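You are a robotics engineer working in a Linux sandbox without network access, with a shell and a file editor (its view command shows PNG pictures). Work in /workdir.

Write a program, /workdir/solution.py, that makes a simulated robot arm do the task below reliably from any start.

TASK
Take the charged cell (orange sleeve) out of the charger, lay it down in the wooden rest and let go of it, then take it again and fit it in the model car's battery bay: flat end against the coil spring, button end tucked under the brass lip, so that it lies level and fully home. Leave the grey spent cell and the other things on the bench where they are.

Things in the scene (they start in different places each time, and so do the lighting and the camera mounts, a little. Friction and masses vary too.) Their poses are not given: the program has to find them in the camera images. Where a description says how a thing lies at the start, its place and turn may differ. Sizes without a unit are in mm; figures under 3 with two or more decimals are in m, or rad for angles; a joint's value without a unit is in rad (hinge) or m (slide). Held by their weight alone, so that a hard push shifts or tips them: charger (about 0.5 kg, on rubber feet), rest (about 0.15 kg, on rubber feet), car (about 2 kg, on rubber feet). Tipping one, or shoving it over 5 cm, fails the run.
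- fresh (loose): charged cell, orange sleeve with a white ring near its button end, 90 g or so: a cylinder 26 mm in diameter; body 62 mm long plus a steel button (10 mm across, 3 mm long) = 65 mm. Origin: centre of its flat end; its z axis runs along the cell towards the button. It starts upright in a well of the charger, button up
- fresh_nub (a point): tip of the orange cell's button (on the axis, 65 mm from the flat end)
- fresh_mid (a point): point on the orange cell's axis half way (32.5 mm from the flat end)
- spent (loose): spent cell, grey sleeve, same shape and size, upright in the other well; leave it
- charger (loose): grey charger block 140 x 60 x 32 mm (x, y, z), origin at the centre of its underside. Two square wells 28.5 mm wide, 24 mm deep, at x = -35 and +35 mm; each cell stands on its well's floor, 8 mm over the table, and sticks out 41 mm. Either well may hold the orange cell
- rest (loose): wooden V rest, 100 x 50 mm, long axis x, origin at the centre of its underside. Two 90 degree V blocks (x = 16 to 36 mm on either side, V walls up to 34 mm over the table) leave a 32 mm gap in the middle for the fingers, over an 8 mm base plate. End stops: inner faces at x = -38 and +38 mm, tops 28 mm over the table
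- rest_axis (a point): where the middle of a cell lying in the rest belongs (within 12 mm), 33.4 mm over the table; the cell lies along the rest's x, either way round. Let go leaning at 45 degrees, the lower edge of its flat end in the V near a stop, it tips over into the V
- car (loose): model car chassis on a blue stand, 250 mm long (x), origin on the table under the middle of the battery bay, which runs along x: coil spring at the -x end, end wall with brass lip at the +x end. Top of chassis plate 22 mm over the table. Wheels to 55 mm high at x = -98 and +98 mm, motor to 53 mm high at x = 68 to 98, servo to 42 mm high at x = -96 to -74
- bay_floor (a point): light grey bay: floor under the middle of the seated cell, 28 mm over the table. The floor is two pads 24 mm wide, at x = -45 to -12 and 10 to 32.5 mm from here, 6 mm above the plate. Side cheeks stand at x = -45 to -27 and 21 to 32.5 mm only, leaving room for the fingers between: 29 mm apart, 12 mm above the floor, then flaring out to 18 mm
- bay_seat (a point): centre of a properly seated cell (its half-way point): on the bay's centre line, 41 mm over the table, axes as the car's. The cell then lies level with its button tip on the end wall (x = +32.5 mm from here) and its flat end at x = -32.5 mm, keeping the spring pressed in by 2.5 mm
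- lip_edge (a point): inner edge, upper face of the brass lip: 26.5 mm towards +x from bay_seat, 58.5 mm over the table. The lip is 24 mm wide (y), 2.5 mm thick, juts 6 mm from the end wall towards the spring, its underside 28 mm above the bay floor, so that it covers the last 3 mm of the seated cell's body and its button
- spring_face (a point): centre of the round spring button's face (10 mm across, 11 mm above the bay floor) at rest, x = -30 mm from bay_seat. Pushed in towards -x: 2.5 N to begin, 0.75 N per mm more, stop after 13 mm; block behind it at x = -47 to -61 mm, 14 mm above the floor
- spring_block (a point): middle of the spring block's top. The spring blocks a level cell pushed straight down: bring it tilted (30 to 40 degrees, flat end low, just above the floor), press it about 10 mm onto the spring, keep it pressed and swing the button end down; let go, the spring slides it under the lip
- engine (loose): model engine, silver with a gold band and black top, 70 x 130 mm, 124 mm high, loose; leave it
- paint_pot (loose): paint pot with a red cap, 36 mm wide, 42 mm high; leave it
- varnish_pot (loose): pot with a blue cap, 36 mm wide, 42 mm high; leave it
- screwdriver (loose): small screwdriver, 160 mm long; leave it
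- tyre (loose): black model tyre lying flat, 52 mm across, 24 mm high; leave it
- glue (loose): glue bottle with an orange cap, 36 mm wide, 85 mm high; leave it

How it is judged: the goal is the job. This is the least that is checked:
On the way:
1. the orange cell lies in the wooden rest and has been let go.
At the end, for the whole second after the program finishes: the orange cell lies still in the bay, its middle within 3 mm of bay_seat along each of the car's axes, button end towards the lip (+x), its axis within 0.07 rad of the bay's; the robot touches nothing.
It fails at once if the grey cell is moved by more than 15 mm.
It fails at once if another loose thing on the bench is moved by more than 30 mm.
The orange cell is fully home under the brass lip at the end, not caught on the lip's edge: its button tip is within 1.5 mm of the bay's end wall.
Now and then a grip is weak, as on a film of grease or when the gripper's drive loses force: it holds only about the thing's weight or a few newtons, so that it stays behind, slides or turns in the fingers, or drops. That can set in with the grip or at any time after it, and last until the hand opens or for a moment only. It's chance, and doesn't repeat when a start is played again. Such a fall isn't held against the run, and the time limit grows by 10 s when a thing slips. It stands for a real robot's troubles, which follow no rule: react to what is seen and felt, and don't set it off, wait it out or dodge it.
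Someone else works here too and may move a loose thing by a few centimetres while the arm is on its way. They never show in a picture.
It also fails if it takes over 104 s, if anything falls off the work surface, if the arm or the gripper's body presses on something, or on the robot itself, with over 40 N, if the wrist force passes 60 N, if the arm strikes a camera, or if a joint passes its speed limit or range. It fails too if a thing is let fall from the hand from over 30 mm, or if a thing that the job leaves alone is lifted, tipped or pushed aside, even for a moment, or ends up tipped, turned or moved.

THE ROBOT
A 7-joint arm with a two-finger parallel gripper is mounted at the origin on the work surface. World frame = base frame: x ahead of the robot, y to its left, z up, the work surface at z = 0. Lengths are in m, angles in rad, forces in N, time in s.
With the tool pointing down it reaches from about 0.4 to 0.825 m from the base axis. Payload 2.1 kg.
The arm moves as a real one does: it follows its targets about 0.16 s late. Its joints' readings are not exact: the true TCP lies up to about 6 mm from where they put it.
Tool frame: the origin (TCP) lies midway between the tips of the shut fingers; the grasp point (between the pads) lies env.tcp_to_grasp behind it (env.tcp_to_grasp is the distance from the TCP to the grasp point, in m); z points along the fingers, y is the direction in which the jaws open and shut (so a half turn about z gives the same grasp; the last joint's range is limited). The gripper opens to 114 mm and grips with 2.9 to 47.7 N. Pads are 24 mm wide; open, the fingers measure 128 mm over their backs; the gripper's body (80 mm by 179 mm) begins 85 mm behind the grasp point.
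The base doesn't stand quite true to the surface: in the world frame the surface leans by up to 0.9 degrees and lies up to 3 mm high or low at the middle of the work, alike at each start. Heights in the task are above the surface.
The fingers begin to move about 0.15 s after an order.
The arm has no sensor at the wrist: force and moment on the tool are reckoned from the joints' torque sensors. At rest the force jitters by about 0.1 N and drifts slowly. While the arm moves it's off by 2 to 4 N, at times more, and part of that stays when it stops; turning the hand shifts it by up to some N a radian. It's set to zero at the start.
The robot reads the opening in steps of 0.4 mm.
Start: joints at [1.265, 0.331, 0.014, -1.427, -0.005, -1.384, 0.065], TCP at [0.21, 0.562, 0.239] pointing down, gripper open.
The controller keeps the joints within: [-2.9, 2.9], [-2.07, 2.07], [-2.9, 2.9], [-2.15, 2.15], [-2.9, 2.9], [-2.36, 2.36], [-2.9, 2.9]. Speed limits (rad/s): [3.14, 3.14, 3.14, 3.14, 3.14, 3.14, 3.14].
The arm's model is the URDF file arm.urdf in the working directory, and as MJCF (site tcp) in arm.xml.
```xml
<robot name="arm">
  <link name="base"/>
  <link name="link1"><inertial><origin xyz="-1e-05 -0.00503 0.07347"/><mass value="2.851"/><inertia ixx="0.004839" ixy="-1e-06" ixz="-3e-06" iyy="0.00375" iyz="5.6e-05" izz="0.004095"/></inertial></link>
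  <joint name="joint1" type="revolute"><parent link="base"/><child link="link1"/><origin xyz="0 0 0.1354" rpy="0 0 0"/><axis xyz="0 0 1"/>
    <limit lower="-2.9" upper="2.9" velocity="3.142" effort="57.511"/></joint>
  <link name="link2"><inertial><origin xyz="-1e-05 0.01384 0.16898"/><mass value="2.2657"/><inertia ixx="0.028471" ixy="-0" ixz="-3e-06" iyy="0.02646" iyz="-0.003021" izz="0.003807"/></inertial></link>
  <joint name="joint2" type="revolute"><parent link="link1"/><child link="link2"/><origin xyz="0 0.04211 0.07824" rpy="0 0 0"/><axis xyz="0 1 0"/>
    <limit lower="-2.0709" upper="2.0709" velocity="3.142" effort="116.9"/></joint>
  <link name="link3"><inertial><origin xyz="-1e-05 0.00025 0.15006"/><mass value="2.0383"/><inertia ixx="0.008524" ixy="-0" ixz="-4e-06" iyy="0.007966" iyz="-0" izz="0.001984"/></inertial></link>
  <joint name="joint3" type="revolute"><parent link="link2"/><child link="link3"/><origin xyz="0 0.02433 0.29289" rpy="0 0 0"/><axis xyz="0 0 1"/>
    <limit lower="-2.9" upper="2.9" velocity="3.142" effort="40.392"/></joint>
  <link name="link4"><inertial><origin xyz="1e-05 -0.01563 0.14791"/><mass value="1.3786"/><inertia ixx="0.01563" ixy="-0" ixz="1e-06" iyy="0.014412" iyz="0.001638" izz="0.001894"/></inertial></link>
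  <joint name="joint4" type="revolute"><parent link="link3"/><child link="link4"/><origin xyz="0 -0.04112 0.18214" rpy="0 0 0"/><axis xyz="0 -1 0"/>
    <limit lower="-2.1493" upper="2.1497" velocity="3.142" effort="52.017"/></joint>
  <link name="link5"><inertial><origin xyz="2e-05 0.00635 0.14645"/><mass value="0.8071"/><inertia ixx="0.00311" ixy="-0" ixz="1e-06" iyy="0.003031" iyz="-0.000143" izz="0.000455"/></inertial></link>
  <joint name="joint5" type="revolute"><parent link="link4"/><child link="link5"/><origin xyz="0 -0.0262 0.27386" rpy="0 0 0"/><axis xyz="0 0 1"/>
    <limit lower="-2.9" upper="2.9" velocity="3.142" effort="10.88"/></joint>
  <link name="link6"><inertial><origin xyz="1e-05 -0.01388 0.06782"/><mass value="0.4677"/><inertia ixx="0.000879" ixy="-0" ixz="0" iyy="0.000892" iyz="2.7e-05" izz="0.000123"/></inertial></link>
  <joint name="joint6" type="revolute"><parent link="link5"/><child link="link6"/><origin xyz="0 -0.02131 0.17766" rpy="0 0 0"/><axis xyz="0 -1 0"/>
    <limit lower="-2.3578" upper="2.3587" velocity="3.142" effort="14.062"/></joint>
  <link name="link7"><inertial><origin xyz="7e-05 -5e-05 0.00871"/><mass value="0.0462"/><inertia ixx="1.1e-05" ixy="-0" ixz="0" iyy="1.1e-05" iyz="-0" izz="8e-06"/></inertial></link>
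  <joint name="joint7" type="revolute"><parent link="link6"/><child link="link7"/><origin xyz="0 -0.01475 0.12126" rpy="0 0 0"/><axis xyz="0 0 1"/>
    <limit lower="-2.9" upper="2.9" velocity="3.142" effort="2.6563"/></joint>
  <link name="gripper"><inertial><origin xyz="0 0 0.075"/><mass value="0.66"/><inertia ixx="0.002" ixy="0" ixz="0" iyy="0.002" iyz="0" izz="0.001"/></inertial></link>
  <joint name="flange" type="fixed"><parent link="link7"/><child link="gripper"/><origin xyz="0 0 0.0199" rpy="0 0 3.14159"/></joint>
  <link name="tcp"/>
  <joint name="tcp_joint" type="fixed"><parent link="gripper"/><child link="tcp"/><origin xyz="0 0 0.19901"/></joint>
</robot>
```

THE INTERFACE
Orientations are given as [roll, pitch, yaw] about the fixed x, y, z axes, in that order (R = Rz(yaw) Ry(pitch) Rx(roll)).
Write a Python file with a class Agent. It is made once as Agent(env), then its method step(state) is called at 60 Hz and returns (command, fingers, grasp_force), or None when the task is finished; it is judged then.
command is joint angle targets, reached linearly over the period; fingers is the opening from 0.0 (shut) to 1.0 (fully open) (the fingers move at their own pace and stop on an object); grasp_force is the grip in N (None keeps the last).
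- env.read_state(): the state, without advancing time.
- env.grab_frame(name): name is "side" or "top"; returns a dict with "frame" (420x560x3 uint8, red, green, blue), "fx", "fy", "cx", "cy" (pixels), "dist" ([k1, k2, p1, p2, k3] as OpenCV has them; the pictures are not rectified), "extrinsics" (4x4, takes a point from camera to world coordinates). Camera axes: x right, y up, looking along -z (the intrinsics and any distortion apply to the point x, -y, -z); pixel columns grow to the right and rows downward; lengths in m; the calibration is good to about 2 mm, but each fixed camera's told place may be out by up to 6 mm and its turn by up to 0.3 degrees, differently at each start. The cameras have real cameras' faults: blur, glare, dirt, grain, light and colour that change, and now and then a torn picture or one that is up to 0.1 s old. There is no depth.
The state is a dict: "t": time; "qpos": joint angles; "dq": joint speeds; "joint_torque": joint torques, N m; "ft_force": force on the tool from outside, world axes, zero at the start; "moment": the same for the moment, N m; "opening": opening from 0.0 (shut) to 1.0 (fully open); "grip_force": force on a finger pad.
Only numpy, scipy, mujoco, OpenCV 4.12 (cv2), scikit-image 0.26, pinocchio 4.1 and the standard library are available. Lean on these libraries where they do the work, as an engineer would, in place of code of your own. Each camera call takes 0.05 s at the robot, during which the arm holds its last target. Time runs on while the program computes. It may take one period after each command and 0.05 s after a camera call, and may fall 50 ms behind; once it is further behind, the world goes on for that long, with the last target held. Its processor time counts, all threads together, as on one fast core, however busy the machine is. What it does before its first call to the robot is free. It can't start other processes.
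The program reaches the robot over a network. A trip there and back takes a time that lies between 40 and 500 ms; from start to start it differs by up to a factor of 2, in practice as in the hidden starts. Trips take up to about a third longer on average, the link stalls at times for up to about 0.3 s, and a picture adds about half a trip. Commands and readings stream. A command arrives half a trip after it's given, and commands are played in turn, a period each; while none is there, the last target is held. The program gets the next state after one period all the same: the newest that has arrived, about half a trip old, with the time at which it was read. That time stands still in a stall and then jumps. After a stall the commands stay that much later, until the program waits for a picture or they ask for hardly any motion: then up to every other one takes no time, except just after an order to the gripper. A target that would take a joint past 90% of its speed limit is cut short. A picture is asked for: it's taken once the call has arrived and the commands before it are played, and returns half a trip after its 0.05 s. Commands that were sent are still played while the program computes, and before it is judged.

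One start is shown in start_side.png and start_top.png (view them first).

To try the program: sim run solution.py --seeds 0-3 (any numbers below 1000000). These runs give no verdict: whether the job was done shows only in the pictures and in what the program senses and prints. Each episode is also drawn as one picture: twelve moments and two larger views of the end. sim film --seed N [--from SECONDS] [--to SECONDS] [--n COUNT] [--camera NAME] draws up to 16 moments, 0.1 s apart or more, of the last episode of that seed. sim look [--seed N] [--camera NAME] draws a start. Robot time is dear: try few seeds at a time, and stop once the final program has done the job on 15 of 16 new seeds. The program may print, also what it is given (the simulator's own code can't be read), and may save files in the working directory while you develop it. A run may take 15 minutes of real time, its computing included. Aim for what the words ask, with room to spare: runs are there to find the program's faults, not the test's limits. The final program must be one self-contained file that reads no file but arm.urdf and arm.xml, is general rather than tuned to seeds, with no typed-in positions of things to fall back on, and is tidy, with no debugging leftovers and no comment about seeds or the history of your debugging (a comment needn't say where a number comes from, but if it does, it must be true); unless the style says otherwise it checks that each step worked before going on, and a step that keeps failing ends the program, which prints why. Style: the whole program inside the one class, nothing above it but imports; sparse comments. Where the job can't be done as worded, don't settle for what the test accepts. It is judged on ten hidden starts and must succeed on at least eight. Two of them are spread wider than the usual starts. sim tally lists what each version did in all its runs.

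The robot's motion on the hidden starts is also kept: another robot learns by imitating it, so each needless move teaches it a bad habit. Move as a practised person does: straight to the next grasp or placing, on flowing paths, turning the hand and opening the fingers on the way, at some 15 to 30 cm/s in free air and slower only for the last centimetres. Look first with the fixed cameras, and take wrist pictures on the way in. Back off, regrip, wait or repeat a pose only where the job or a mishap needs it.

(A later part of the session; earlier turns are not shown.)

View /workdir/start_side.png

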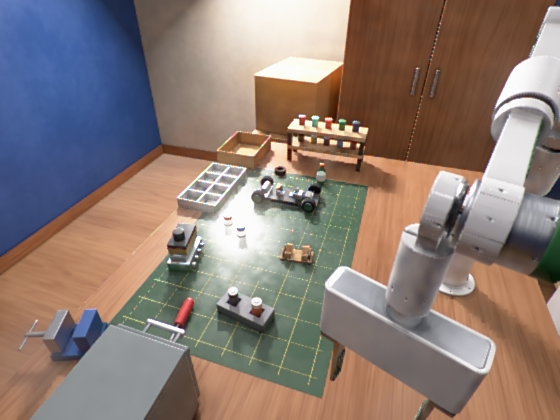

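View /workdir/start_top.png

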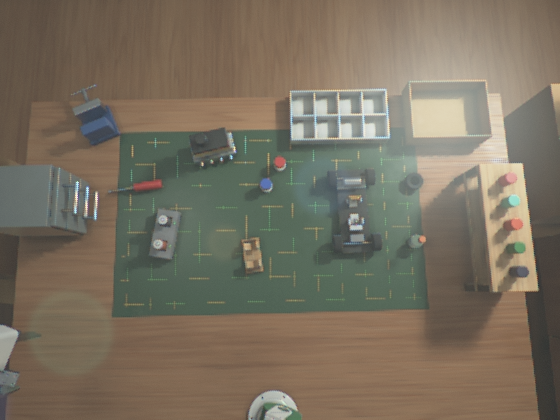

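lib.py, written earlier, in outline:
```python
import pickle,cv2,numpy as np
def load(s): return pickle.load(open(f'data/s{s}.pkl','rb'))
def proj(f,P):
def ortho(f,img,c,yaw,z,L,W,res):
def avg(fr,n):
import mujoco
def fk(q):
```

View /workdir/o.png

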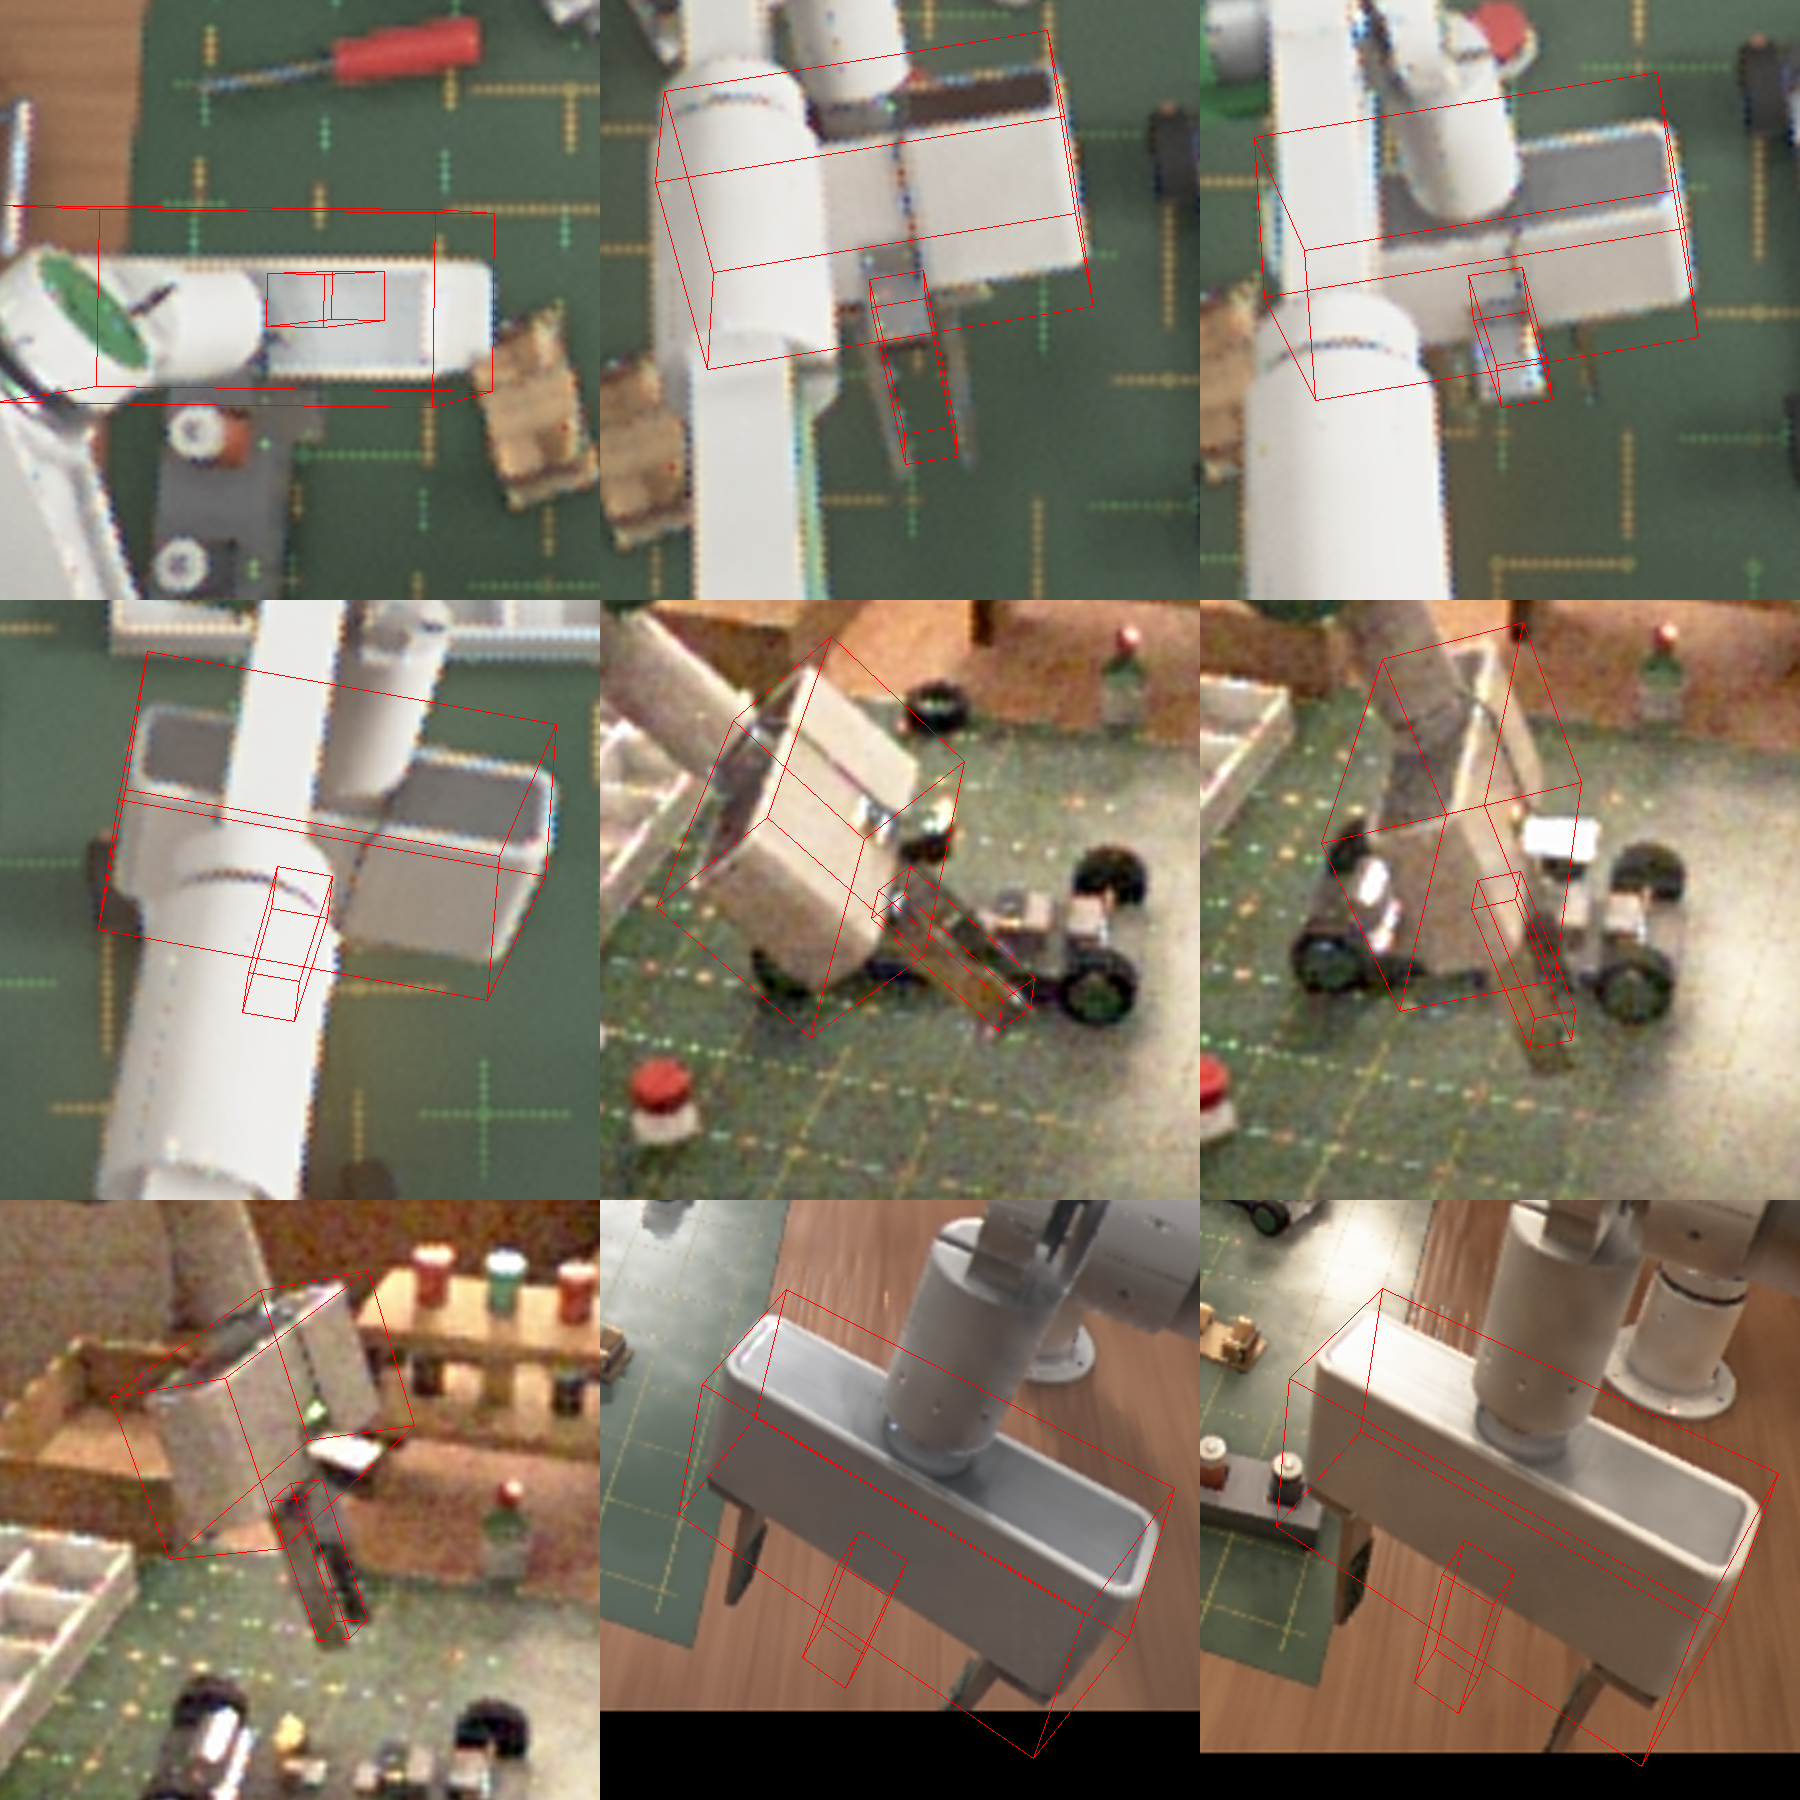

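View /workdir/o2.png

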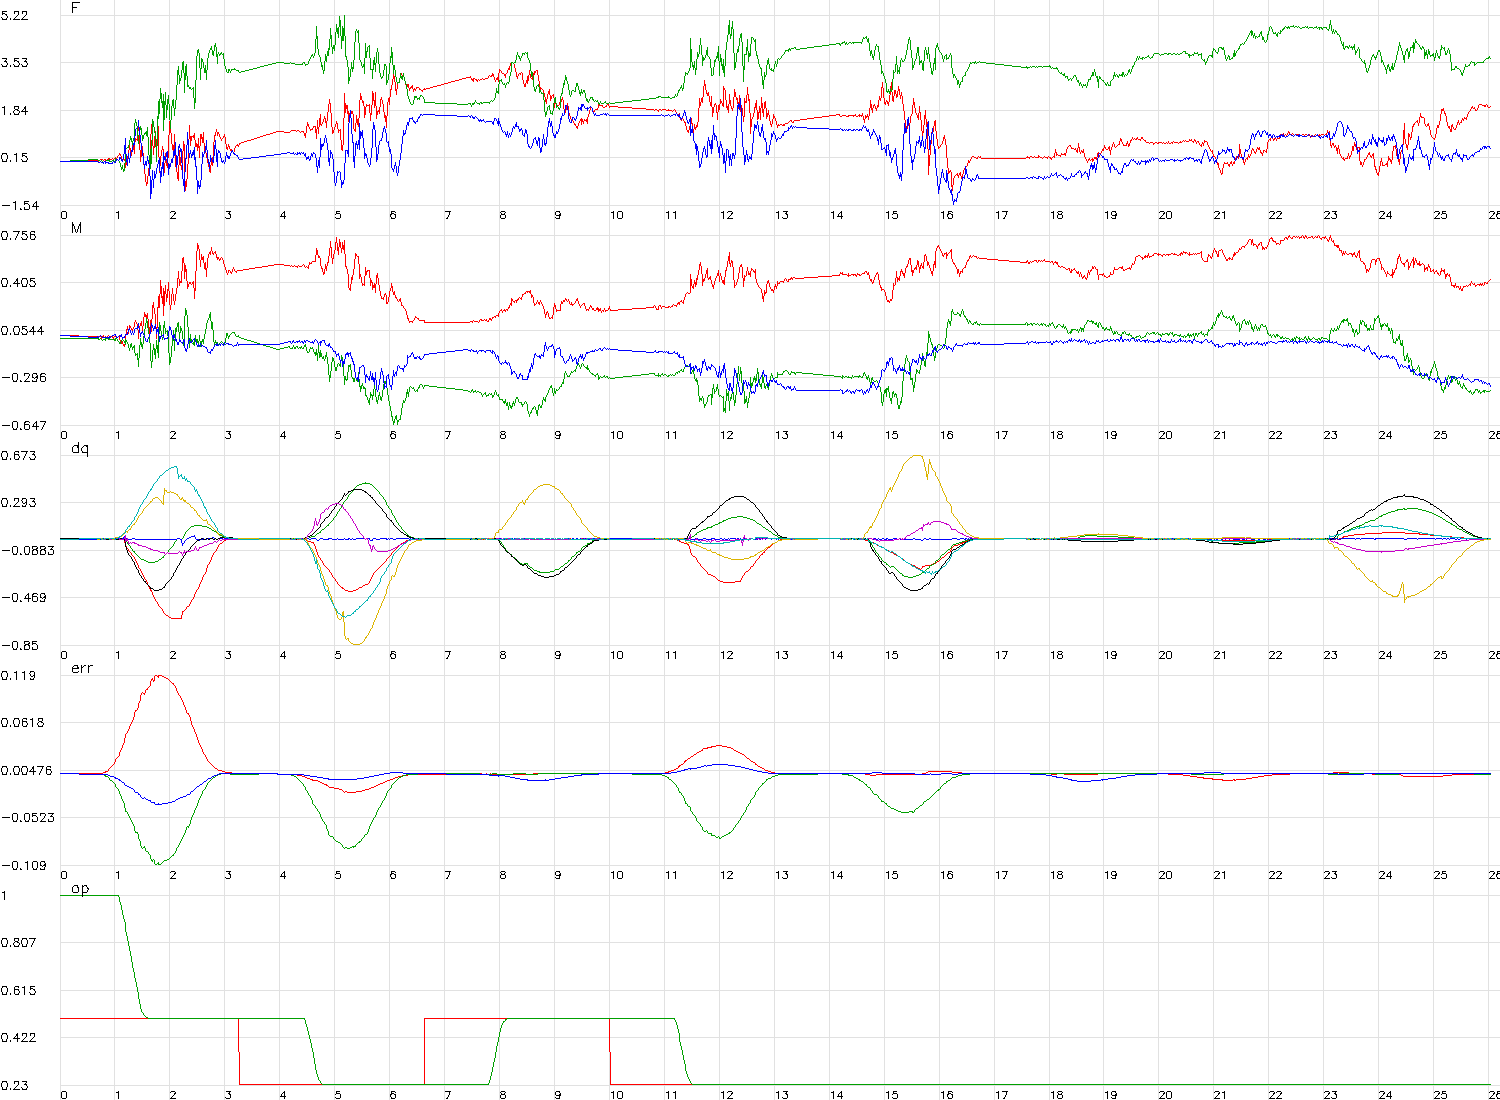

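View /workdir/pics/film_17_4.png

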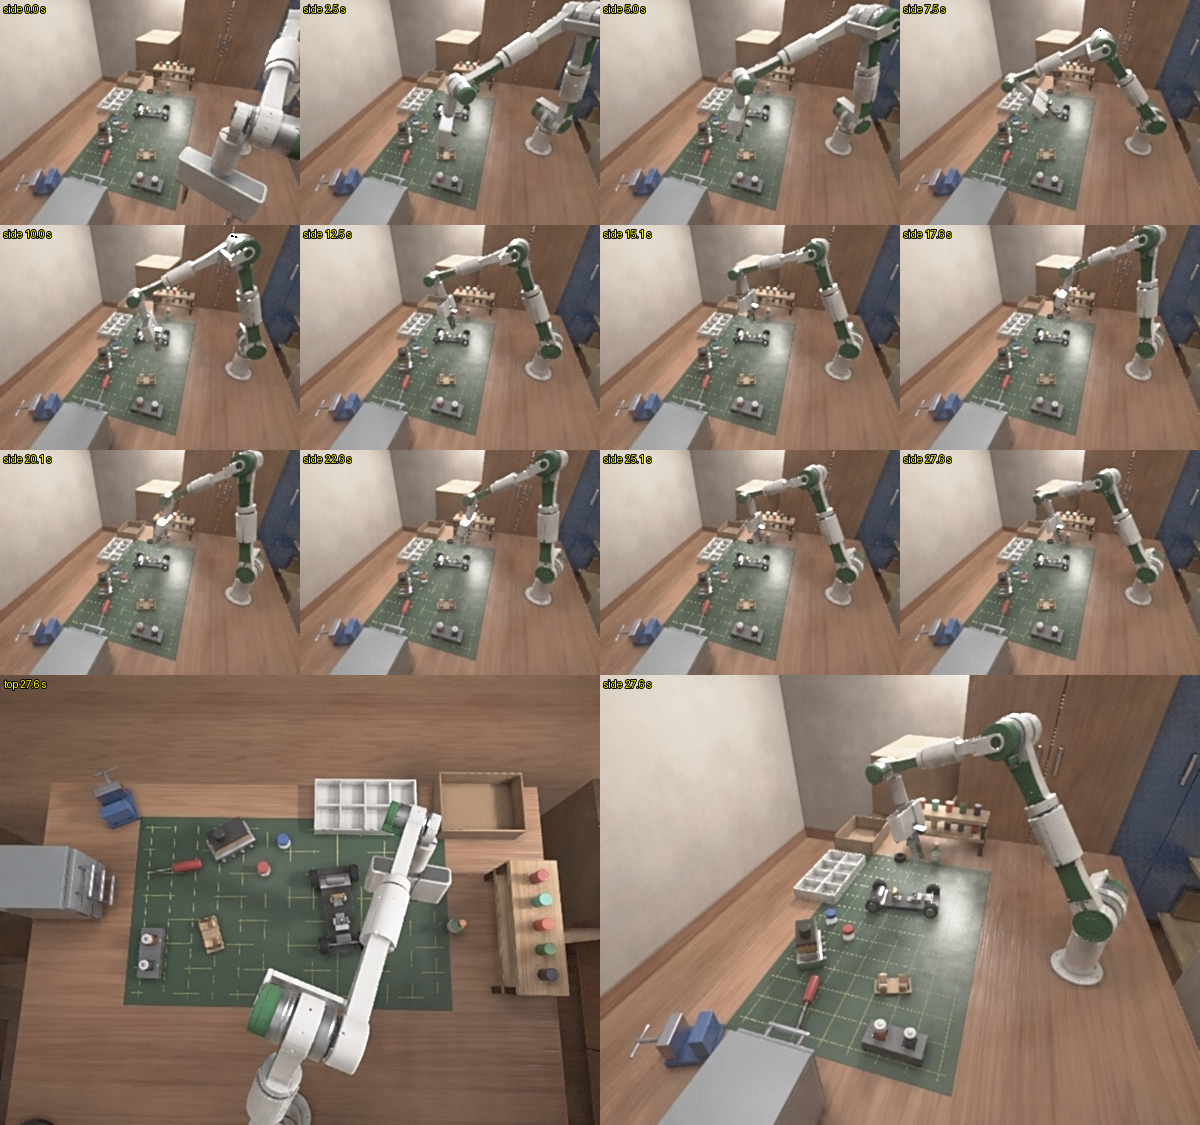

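```bash
cd /workdir; cat > vis.py <<'E'
import cv2
import mujoco
import numpy as np
from scipy.spatial.transform import Rotation


class Agent:
    CAMERA = {"top": slice(0, 6), "side": slice(6, 12)}
    JOINTS = slice(12, 19)
    TABLE = slice(19, 22)
    THING = {"charger": slice(22, 25), "rest": slice(25, 28), "car": slice(28, 31)}
    MARK = {"charger": (0, 0, 0.055), "rest": (0, 0, 0.015), "car": (0, 0, 0.035), "hand": (0, 0, -0.16)}
    MAT = (75, 105, 80)
    OPPONENT = np.float32([[1 / 3, 1 / 3, 1 / 3], [0.7, -0.7, 0], [0.3, 0.3, -0.6]])
    HAND = [23.5, 89.5, 8, -99, -191, 4]

    def __init__(self, env):
        cv2.setNumThreads(1)
        self.env = env
        self.model = mujoco.MjModel.from_xml_path("arm.xml")
        self.data = mujoco.MjData(self.model)
        self.build_shapes()
        self.x = np.zeros(31)
        camera = [0.004] * 3 + [0.003] * 3
        self.P = np.diag(np.square(camera * 2 + [0.003] * 7 + [0.002, 0.01, 0.01] + [0.02, 0.02, 0.1] * 3))

    # ---- geometry

    @staticmethod
    def pose(p=(0, 0, 0), yaw=0.0, pitch=0.0, roll=0.0):
        T = np.eye(4)
        T[:3, :3] = cv2.Rodrigues(np.array([0.0, 0, yaw]))[0] @ cv2.Rodrigues(np.array([0.0, pitch, 0]))[0]
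        if roll:
            T[:3, :3] = T[:3, :3] @ cv2.Rodrigues(np.array([roll, 0.0, 0]))[0]
        T[:3, 3] = p
        return T

    @staticmethod
    def apply(T, p):
        return np.asarray(p) @ T[:3, :3].T + T[:3, 3]

    def fk(self, q):
        self.data.qpos[:] = q
        mujoco.mj_kinematics(self.model, self.data)
        T = np.eye(4)
        T[:3, :3], T[:3, 3] = self.data.site_xmat[0].reshape(3, 3), self.data.site_xpos[0]
        return T

    def on_table(self, place, x=None):
        lift, slope_x, slope_y = (self.x if x is None else x)[self.TABLE]
        height = lift + slope_x * (place[0] - 0.55) + slope_y * place[1]
        return self.pose((place[0], place[1], height), 0, -slope_x, slope_y) @ self.pose(yaw=place[2])

    def where(self, name, x=None):
        return self.on_table((self.x if x is None else x)[self.THING[name]], x)

    def hand_at(self, q, x=None):
        return self.fk(q + (self.x if x is None else x)[self.JOINTS])

    # ---- shapes: convex prisms, sizes in mm

    @staticmethod
    def prism(outline, span, colour, axis=2, layer=1):
        n = len(outline)
        points = np.array([[*p, h] for h in span for p in outline]) / 1000
        points = np.roll(points, axis + 1, axis=1)
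        faces = [np.arange(n), np.arange(n, 2 * n)] + [[i, (i + 1) % n, (i + 1) % n + n, i + n] for i in range(n)]
        middle, out = points.mean(0), []
        for face in faces:
            corners = points[face]
            normal = np.cross(corners[1] - corners[0], corners[2] - corners[1])
            normal *= np.sign(normal @ (corners[0] - middle)) / np.linalg.norm(normal)
            out.append((corners, normal, middle, layer, colour))
        return out

    def box(self, xs, ys, zs, colour, layer=1):
        return self.prism([(xs[0], ys[0]), (xs[1], ys[0]), (xs[1], ys[1]), (xs[0], ys[1])], zs, colour, 2, layer)

    def rod(self, centre, radius, span, colour, axis=2, layer=1):
        a = (np.arange(12) + 0.5) * np.pi / 6
        return self.prism(centre + 1.02 * radius * np.c_[np.cos(a), np.sin(a)], span, colour, axis, layer)

    def slab(self, half_x, half_y, radius, span, colour, layer):
        a = np.radians([0, 45, 90, 90, 135, 180, 180, 225, 270, 270, 315, 360])
        corners = np.repeat([[1, 1], [-1, 1], [-1, -1], [1, -1]], 3, axis=0) * [half_x - radius, half_y - radius]
        return self.prism(corners + radius * np.c_[np.cos(a), np.sin(a)], span, colour, 2, layer)

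    @staticmethod
    def shape(faces):
        """Faces of one colour that look the same way share a shade."""
        keys = [(f[4], *np.round(f[1] * 0.9 + 1e-3).astype(int)) for f in faces]
        shades = sorted(set(keys))
        ends = np.cumsum([0] + [len(f[0]) for f in faces])
        return {"points": np.vstack([f[0] for f in faces]), "ends": ends,
                "normal": np.array([f[1] for f in faces]), "middle": np.array([f[2] for f in faces]),
                "layer": np.array([f[3] for f in faces]), "shade": [shades.index(k) for k in keys],
                "colours": np.float32([k[0] for k in shades])}

    def build_shapes(self):
        box, rod, prism = self.box, self.rod, self.prism
        white, steel, orange, grey = (225, 225, 220), (170, 170, 172), (170, 85, 50), (112, 112, 114)
        wood, block, dark, black = (205, 165, 115), (185, 140, 95), (70, 66, 66), (45, 44, 44)
        bay, brass = (195, 195, 195), (215, 170, 75)
        charger = box((-70, 70), (-30, 30), (2, 32), grey, 0)
        for x, sleeve in ((-35, (110, 75, 60)), (35, (111, 75, 60))):
            charger += box((x - 14, x + 14), (-14, 14), (32, 32.1), dark, 1) + rod((x, 0), 13, (32, 60), sleeve, 2, 2)
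            charger += rod((x, 0), 13, (60, 70), white, 2, 3) + rod((x, 0), 5, (70, 73), steel, 2, 4)
        rest = box((-50, 50), (-25, 25), (2, 8), wood, 0)
        car = box((-125, 125), (-43, 43), (18, 22), dark, 0)
        for s in (-1, 1):
            rest += box((38 * s, 44 * s), (-15, 15), (8, 28), block)
            for t in (-1, 1):
                rest += prism([(0, 15), (19 * t, 34), (23 * t, 30), (4 * t, 11)], (16 * s, 36 * s), block, 0)
                car += rod((29, 98 * s), 26, (46 * t, 68 * t), black, 1, 2)
            for xs in ((-45, -27), (21, 32.5)):
                car += box(xs, (14.5 * s, 17.5 * s), (22, 40), bay, 2)
                car += prism([(14.5 * s, 40), (20.5 * s, 46), (22.5 * s, 44), (16.5 * s, 38)], xs, bay, 0, 2)
        car += box((-45, -12), (-12, 12), (22, 28), bay) + box((10, 32.5), (-12, 12), (22, 28), bay)
        car += box((-61, -47), (-17, 17), (22, 42), bay, 2) + box((32.5, 37), (-17, 17), (22, 56), bay, 2)
        car += box((26.5, 37), (-12, 12), (56, 58.5), brass, 3) + rod((0, 39), 5, (-47, -30), steel, 0, 2)
        car += box((-96, -74), (-20, 20), (22, 42), (125, 125, 127), 2) + rod((38, 83), 15, (-25, 25), steel, 1, 2)
        car += box((64, 100), (-42, 42), (22, 26), (126, 120, 120))
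        a, b, r, z0, z1, rim = self.HAND
        hand = self.slab(a, b, r, (z0, z1), white, 3) + self.slab(a - rim, b - rim, r / 2, (z1, z1 - 0.1), grey, 4)
        cell = rod((0, 0), 13, (0, 52), orange) + rod((0, 0), 13, (52, 62), white) + rod((0, 0), 5, (62, 65), steel)
        self.shapes = {name: self.shape(faces) for name, faces in dict(
            charger=charger, rest=rest, car=car, hand=hand, cell=cell).items()}

    # ---- pictures

    def prepare(self, view):
        view["colour"] = view["frame"].astype(np.float32) @ self.OPPONENT.T
        view["edges"] = self.band_pass(view["colour"], 0.8, 2.2)
        hidden = np.zeros(view["frame"].shape[:2], np.uint8)
        self.hand_at(view["q"])
        links = [(3, (0, 0, 0), (0, 0, 0.18), 0.06), (4, (0, 0.11, 0), (0, -0.02, 0), 0.065),
                 (4, (0, -0.026, 0), (0, -0.026, 0.2), 0.033), (5, (0, 0, -0.075), (0, 0, 0.02), 0.042),
                 (5, (0, 0, 0), (0, 0, 0.178), 0.026), (6, (0, 0.06, 0), (0, -0.01, 0), 0.036),
                 (7, (0, 0, -0.11), (0, 0, 0.005), 0.028)]
        for body, a, b, radius in links:
            ends = np.array([a, b]) @ self.data.xmat[body].reshape(3, 3).T + self.data.xpos[body]
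            depth = -self.apply(np.linalg.inv(view["extrinsics"]), ends)[:, 2].max()
            a, b = np.clip(self.project(view, ends), -2000, 2000).round().astype(int)
            cv2.line(hidden, a, b, 1, int(2 * radius * view["fx"] / max(depth, 0.1)) + 4)
        view["arm"] = hidden
        return view

    @staticmethod
    def band_pass(image, fine, coarse):
        return cv2.GaussianBlur(image, (0, 0), fine) - cv2.GaussianBlur(image, (0, 0), coarse)

    def camera(self, view, x=None):
        E = view["extrinsics"].copy()
        if "name" in view:
            error = (self.x if x is None else x)[self.CAMERA[view["name"]]]
            E[:3, :3] = cv2.Rodrigues(error[3:])[0] @ E[:3, :3]
            E[:3, 3] += error[:3]
        return E

    def project(self, view, points, x=None):
        E = self.camera(view, x)
        c = (points - E[:3, 3]) @ E[:3, :3]
        u, v = c[..., 0] / -c[..., 2], c[..., 1] / c[..., 2]
        k1, k2, p1, p2, k3 = view["dist"]
        r = np.minimum(u * u + v * v, 1.5)
        gain = 1 + r * (k1 + r * (k2 + r * k3))
        return np.stack([view["fx"] * (u * gain + 2 * p1 * u * v + p2 * (r + 2 * u * u)) + view["cx"],
                         view["fy"] * (v * gain + 2 * p2 * u * v + p1 * (r + 2 * v * v)) + view["cy"]], -1)

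    def window(self, view, name, T, margin):
        pixels = self.project(view, self.apply(T, self.shapes[name]["points"]))
        corner = np.floor(pixels.min(0)).astype(int) - margin
        return corner, np.ceil(pixels.max(0)).astype(int) + margin + 1 - corner

    def render(self, view, parts, corner, size, fine=3):
        """Share of each pixel that each shade covers, and the shades' nominal colours."""
        eye, polygons, colours = self.camera(view)[:3, 3], [], [self.MAT]
        for name, T in parts:
            shape = self.shapes[name]
            local, ends = (eye - T[:3, 3]) @ T[:3, :3], shape["ends"]
            pixels = self.project(view, self.apply(T, shape["points"])) - corner
            pixels = np.round(((pixels + 0.5) * fine - 0.5) * 16).astype(np.int32)
            depth = np.linalg.norm(shape["middle"] - local, axis=1)
            facing = np.einsum("ij,ij->i", local - shape["points"][ends[:-1]], shape["normal"]) > 0
            polygons += [(shape["layer"][i], -depth[i], len(colours) + shape["shade"][i], pixels[ends[i]:ends[i + 1]])
                         for i in np.flatnonzero(facing)]
            colours += list(shape["colours"])
        labels = np.zeros(size[::-1] * fine, np.uint8)
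        for _, _, shade, polygon in sorted(polygons, key=lambda p: p[:2]):
            cv2.fillConvexPoly(labels, polygon, shade, cv2.LINE_8, 4)
        used = np.union1d([0], np.flatnonzero(np.bincount(labels.ravel()) > 2 * fine))
        cover = [cv2.resize((labels == k).astype(np.float32), size, interpolation=cv2.INTER_AREA) for k in used]
        return np.dstack(cover), np.float32(colours)[used] @ self.OPPONENT.T

    @staticmethod
    def cut(image, corner, size, outside=0):
        shift = np.float32([[1, 0, -corner[0]], [0, 1, -corner[1]]])
        return cv2.warpAffine(image, shift, size, flags=cv2.INTER_NEAREST, borderValue=outside)

    def match(self, view, name, T, reach, hidden, turn=False):
        """Align a shape's drawing with the picture, each shade taking the colour that fits best.

        Returns the score, the mark's pixel, its covariance and the turn in the picture."""
        corner, size = self.window(view, name, T, 6)
        cover, colours = self.render(view, [(name, T)], corner, size)
        drawn = self.band_pass(cover, 1.05, 2.3)
        strength = np.abs(drawn).sum(2)
        edge = cv2.dilate(strength, np.ones((3, 3))) > 0.12
        rows, cols = np.nonzero(edge & (self.cut(hidden, corner, size, 1) == 0))
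        if len(rows) < 0.2 * edge.sum():
            return None
        A = drawn[rows, cols]
        nominal = (A @ colours).ravel()
        inverse = np.linalg.inv(A.T @ A + 0.05 * np.eye(A.shape[1], dtype=np.float32))
        patch = self.cut(view["edges"], corner - reach, size + 2 * reach)
        patch = patch / np.sqrt(1 + np.square(patch).sum(2, keepdims=True) / 400)
        shifts = np.mgrid[:2 * reach + 1, :2 * reach + 1].reshape(2, -1)
        seen = patch.reshape(-1, 3).take((rows * patch.shape[1] + cols)[:, None] + shifts[0] * patch.shape[1] + shifts[1], 0)
        fit = A.T @ seen.reshape(len(rows), -1)
        energy = np.einsum("ijk,ijk->j", seen, seen) + 1e-3
        free = (fit * (inverse @ fit)).sum(0).reshape(-1, 3).sum(1) / energy
        fixed = np.einsum("kjc,kc->j", fit.reshape(len(colours), -1, 3), colours) / np.sqrt(energy * (nominal @ nominal))
        best = np.argmax(free + 0.5 * fixed)
        mark = self.project(view, self.apply(T, self.MARK[name]))
        pixels = np.c_[cols, rows] + corner
        lever = (pixels - mark)[:, ::-1] * [-1, 1]
        slope = [g[rows, cols] for g in np.gradient(drawn, axis=(1, 0))]
        warp, weight = np.array([shifts[1, best] - reach, shifts[0, best] - reach, 0.0]), np.ones(len(rows))
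        for _ in range(8):
            at = np.float32(pixels + warp[:2] + warp[2] * lever)
            seen = cv2.remap(view["edges"], at[None], None, cv2.INTER_CUBIC)[0]
            weighted = A.T * weight
            solver = np.linalg.solve(weighted @ A + 0.05 * np.eye(A.shape[1]), weighted)
            shades = solver @ seen
            error = seen - A @ shades
            misfit = np.square(error).sum(1)
            du, dv = slope[0] @ shades, slope[1] @ shades
            J = np.array([du, dv, du * lever[:, :1] + dv * lever[:, 1:]][:2 + turn])
            J -= A @ (solver @ J)
            Jw = (J * weight[:, None]).reshape(len(J), -1)
            H = Jw @ J.reshape(len(J), -1).T + 1e-3 * np.eye(len(J))
            warp[:len(J)] -= np.clip(np.linalg.solve(H, Jw @ error.ravel()), -0.7, 0.7)
            weight = 1 / (1 + misfit / (4 * np.median(misfit) + 1e-3))
        spread = np.linalg.inv(H)[:2, :2] * np.median(misfit) * 20
        return {"score": (free + 0.5 * fixed)[best] / 1.5, "pixel": mark + warp[:2], "shift": warp[:2],
                "spread": spread, "turn": warp[2], "shades": shades, "free": free[best], "fixed": fixed[best]}

    def candidates(self, view, name, yaws, count, lying=np.eye(4)):
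        """Likely places of a thing, by template matching in a plan view of the bench."""
        step, height, low = 0.004, 0.04, np.array([0.24, -0.58])
        xs, ys = np.meshgrid(low[0] + step * np.arange(170), low[1] + step * np.arange(290))
        at = self.project(view, np.dstack([xs, ys, np.full_like(xs, height)])).astype(np.float32)
        plan = self.band_pass(cv2.remap(view["colour"], at, None, cv2.INTER_LINEAR)[::-1].copy(), 0.9, 5)
        plan /= np.sqrt(1 + np.square(plan).sum(2, keepdims=True) / 900)
        above = {"extrinsics": self.pose((0, 0, 2 + height)), "fx": 2 / step, "fy": 2 / step, "cx": 0, "cy": 0,
                 "dist": np.zeros(5)}
        half = int(np.linalg.norm(self.apply(lying, self.shapes[name]["points"])[:, :2], axis=1).max() / step) + 5
        plan = cv2.copyMakeBorder(plan, half, half, half, half, cv2.BORDER_CONSTANT)
        cover, colours = self.render(above, [(name, lying)], np.array([-half, -half]), np.array([2 * half + 1] * 2))
        drawn = self.band_pass(cover @ colours, 1.2, 5)
        drawn /= np.sqrt(1 + np.square(drawn).sum(2, keepdims=True) / 900)
        scores = []
        for yaw in yaws:
            template = cv2.warpAffine(drawn, cv2.getRotationMatrix2D((half, half), np.degrees(yaw), 1), drawn.shape[:2])
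            scores.append(cv2.matchTemplate(plan, template, cv2.TM_CCORR_NORMED)[::-1])
        best, which, found = np.max(scores, 0), np.argmax(scores, 0), []
        best[(np.hypot(xs, ys) < 0.33) | (np.hypot(xs, ys) > 0.86)] = 0
        for _ in range(count):
            i = np.unravel_index(best.argmax(), best.shape)
            found.append(np.array([xs[i], ys[i], yaws[which[i]], best[i]]))
            best[np.hypot(xs - xs[i], ys - ys[i]) < 0.03] = 0
        return found

    def refine(self, view, name, place, hidden):
        place, found = np.array(place[:3]), None
        for reach in (3, 1):
            mark = lambda p: self.project(view, self.apply(self.on_table(p), self.MARK[name]))
            found = self.match(view, name, self.on_table(place), reach, hidden, True)
            if found is None:
                return 0.0, place
            J = np.array([mark(place + d) - mark(place) for d in 1e-3 * np.eye(3)[:2]]).T / 1e-3
            place += [*np.linalg.solve(J, found["shift"]), -found["turn"]]
        return found["score"], place
E
cat > t1.py <<'E'
from lib import *
from vis import Agent
import time
res={}
for s in range(16):
    a=Agent(None); v=load(s)[0]; v['q']=np.array([1.2652,.3347,.0173,-1.4273,0,-1.3803,.0664]); a.prepare(v); out=''
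    for n,yaws in (('charger',np.arange(-90,90,15)),('rest',np.arange(-90,90,15)),('car',np.arange(-180,180,10))):
        t=time.process_time(); c=a.candidates(v,n,np.radians(yaws),3); t1=time.process_time()
        r=[a.refine(v,n,p,v['arm']) for p in c]; t2=time.process_time()
        b=int(np.argmax([x[0] for x in r])); res[s,n]=r[b][1]
        out+=f"{n[:3]} {np.round([p[3] for p in c],2)}{np.round([float(x[0]) for x in r],2)} {r[b][1].round(2)} "
    print(s,out,'%.2f %.2f'%(t1-t,t2-t1))
pickle.dump(res,open('data/res.pkl','wb'))
rows=[]
for n,z in (('car',.022),('car',.042),('rest',.008),('charger',.032)):
    ims=[];md=[]
    for s in range(16):
        f,im=avg(load(s),'top'); p=res[s,n]; ims.append(ortho(f,im,p,p[2],z,.3,.15,.0004))
        cov,col=a.render(f,[(n,a.on_table(p))],np.array([0,0]),np.array([560,420]),2); 
        md.append(ortho(f,cv2.GaussianBlur(cov@(col@np.linalg.inv(a.OPPONENT).T),(0,0),.6),p,p[2],z,.3,.15,.0004))
    rows.append(np.hstack([np.mean(ims,0),np.mean(md,0)]))
cv2.imwrite('o.png',np.vstack(rows)[...,::-1].clip(0,255).astype(np.uint8))
E
OMP_NUM_THREADS=1 OPENBLAS_NUM_THREADS=1 python t1.py
```

View /workdir/o.png

```text
0 cha [0.49 0.37 0.34][0.74 0.18 0.22] [0.56 0.25 0.4 ] res [0.75 0.5  0.5 ][0.63 0.44 0.38] [ 0.44 -0.03 -0.25] car [0.6  0.31 0.29][0.54 0.15 0.15] [ 0.47 -0.34  0.17]  0.52 0.34
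1 cha [0.5  0.39 0.39][0.79 0.35 0.27] [ 0.61  0.16 -0.69] res [0.77 0.51 0.49][0.71 0.4  0.33] [0.44 0.16 0.25] car [0.63 0.31 0.28][0.56 0.14 0.1 ] [ 0.56 -0.18 -0.33]  0.54 0.34
2 cha [0.38 0.37 0.36][0.64 0.31 0.3 ] [ 0.58  0.35 -0.35] res [0.7  0.48 0.47][0.54 0.25 0.29] [ 0.49 -0.    0.33] car [0.55 0.28 0.25][0.42 0.11 0.1 ] [ 0.56 -0.31 -0.12]  0.56 0.37
3 cha [0.5  0.43 0.42][0.79 0.18 0.36] [0.38 0.31 0.05] res [0.75 0.51 0.49][0.73 0.44 0.36] [ 0.48  0.12 -0.14] car [0.71 0.35 0.3 ][0.58 0.15 0.1 ] [ 0.55 -0.19 -0.35]  0.51 0.35
4 cha [0.46 0.39 0.38][0.75 0.32 0.19] [ 0.42  0.38 -0.04] res [0.77 0.53 0.52][0.69 0.44 0.45] [0.48 0.22 0.33] car [0.73 0.36 0.27][0.62 0.14 0.13] [ 0.55 -0.14  0.14]  0.50 0.38
5 cha [0.45 0.45 0.4 ][0.78 0.15 0.16] [0.61 0.27 0.11] res [0.72 0.49 0.49][0.7  0.36 0.36] [ 0.48  0.16 -0.08] car [0.67 0.32 0.3 ][0.6  0.16 0.15] [ 0.5  -0.16  0.03]  0.55 0.37
6 cha [0.42 0.42 0.39][0.29 0.24 0.22] [ 0.86 -0.1  -0.  ] res [0.68 0.5  0.48][0.61 0.4  0.33] [ 0.45  0.04 -0.31] car [0.57 0.28 0.26][0.47 0.09 0.14] [ 0.45 -0.26  0.09]  0.55 0.36
7 cha [0.52 0.41 0.37][0.78 0.33 0.25] [ 0.53  0.2  -0.46] res [0.78 0.5  0.49][0.73 0.44 0.35] [ 0.44 -0.01  0.35] car [0.48 0.28 0.27][0.51 0.13 0.12] [ 0.54 -0.31 -0.2 ]  0.53 0.28
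8 cha [0.41 0.41 0.39][0.34 0.74 0.27] [0.5  0.37 0.05] res [0.7  0.52 0.51][0.68 0.45 0.42] [ 0.49 -0.   -0.18] car [0.52 0.32 0.27][0.52 0.14 0.11] [ 0.6  -0.32  0.29]  0.53 0.37
9 cha [0.42 0.34 0.33][0.59 0.32 0.28] [0.46 0.34 0.5 ] res [0.68 0.45 0.44][0.62 0.25 0.37] [ 0.43 -0.01 -0.13] car [0.55 0.27 0.24][0.42 0.1  0.08] [ 0.48 -0.36 -0.16]  0.54 0.36
10 cha [0.4  0.39 0.37][0.33 0.75 0.24] [ 0.59  0.28 -0.3 ] res [0.69 0.49 0.48][0.69 0.42 0.39] [ 0.46  0.19 -0.25] car [0.65 0.35 0.3 ][0.55 0.16 0.11] [ 0.52 -0.17 -0.2 ]  0.58 0.33
11 cha [0.44 0.42 0.41][0.74 0.27 0.25] [ 0.51  0.18 -0.91] res [0.74 0.51 0.49][0.72 0.38 0.37] [ 0.42 -0.05  0.13] car [0.69 0.32 0.31][0.61 0.12 0.14] [ 0.51 -0.3   0.34]  0.53 0.35
12 cha [0.37 0.36 0.36][0.25 0.15 0.17] [ 0.75  0.21 -1.59] res [0.66 0.54 0.54][0.66 0.38 0.38] [ 0.46  0.14 -0.03] car [0.67 0.37 0.27][0.56 0.15 0.11] [ 0.59 -0.17  0.12]  0.56 0.37
13 cha [0.54 0.38 0.37][0.73 0.31 0.21] [ 0.5   0.26 -0.21] res [0.75 0.51 0.49][0.68 0.37 0.35] [0.53 0.02 0.02] car [0.59 0.33 0.26][0.49 0.14 0.11] [ 0.57 -0.28 -0.18]  0.54 0.35
14 cha [0.51 0.4  0.39][0.73 0.32 0.22] [ 0.51  0.17 -0.13] res [0.71 0.5  0.5 ][0.64 0.39 0.37] [ 0.43 -0.03 -0.19] car [0.58 0.29 0.27][0.55 0.16 0.12] [ 0.49 -0.29 -0.02]  0.47 0.32
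15 cha [0.47 0.39 0.35][0.78 0.19 0.37] [ 0.53  0.27 -0.1 ] res [0.76 0.54 0.53][0.7  0.43 0.48] [ 0.51  0.13 -0.07] car [0.68 0.34 0.32][0.55 0.14 0.11] [ 0.52 -0.13 -0.12]  0.46 0.32
```

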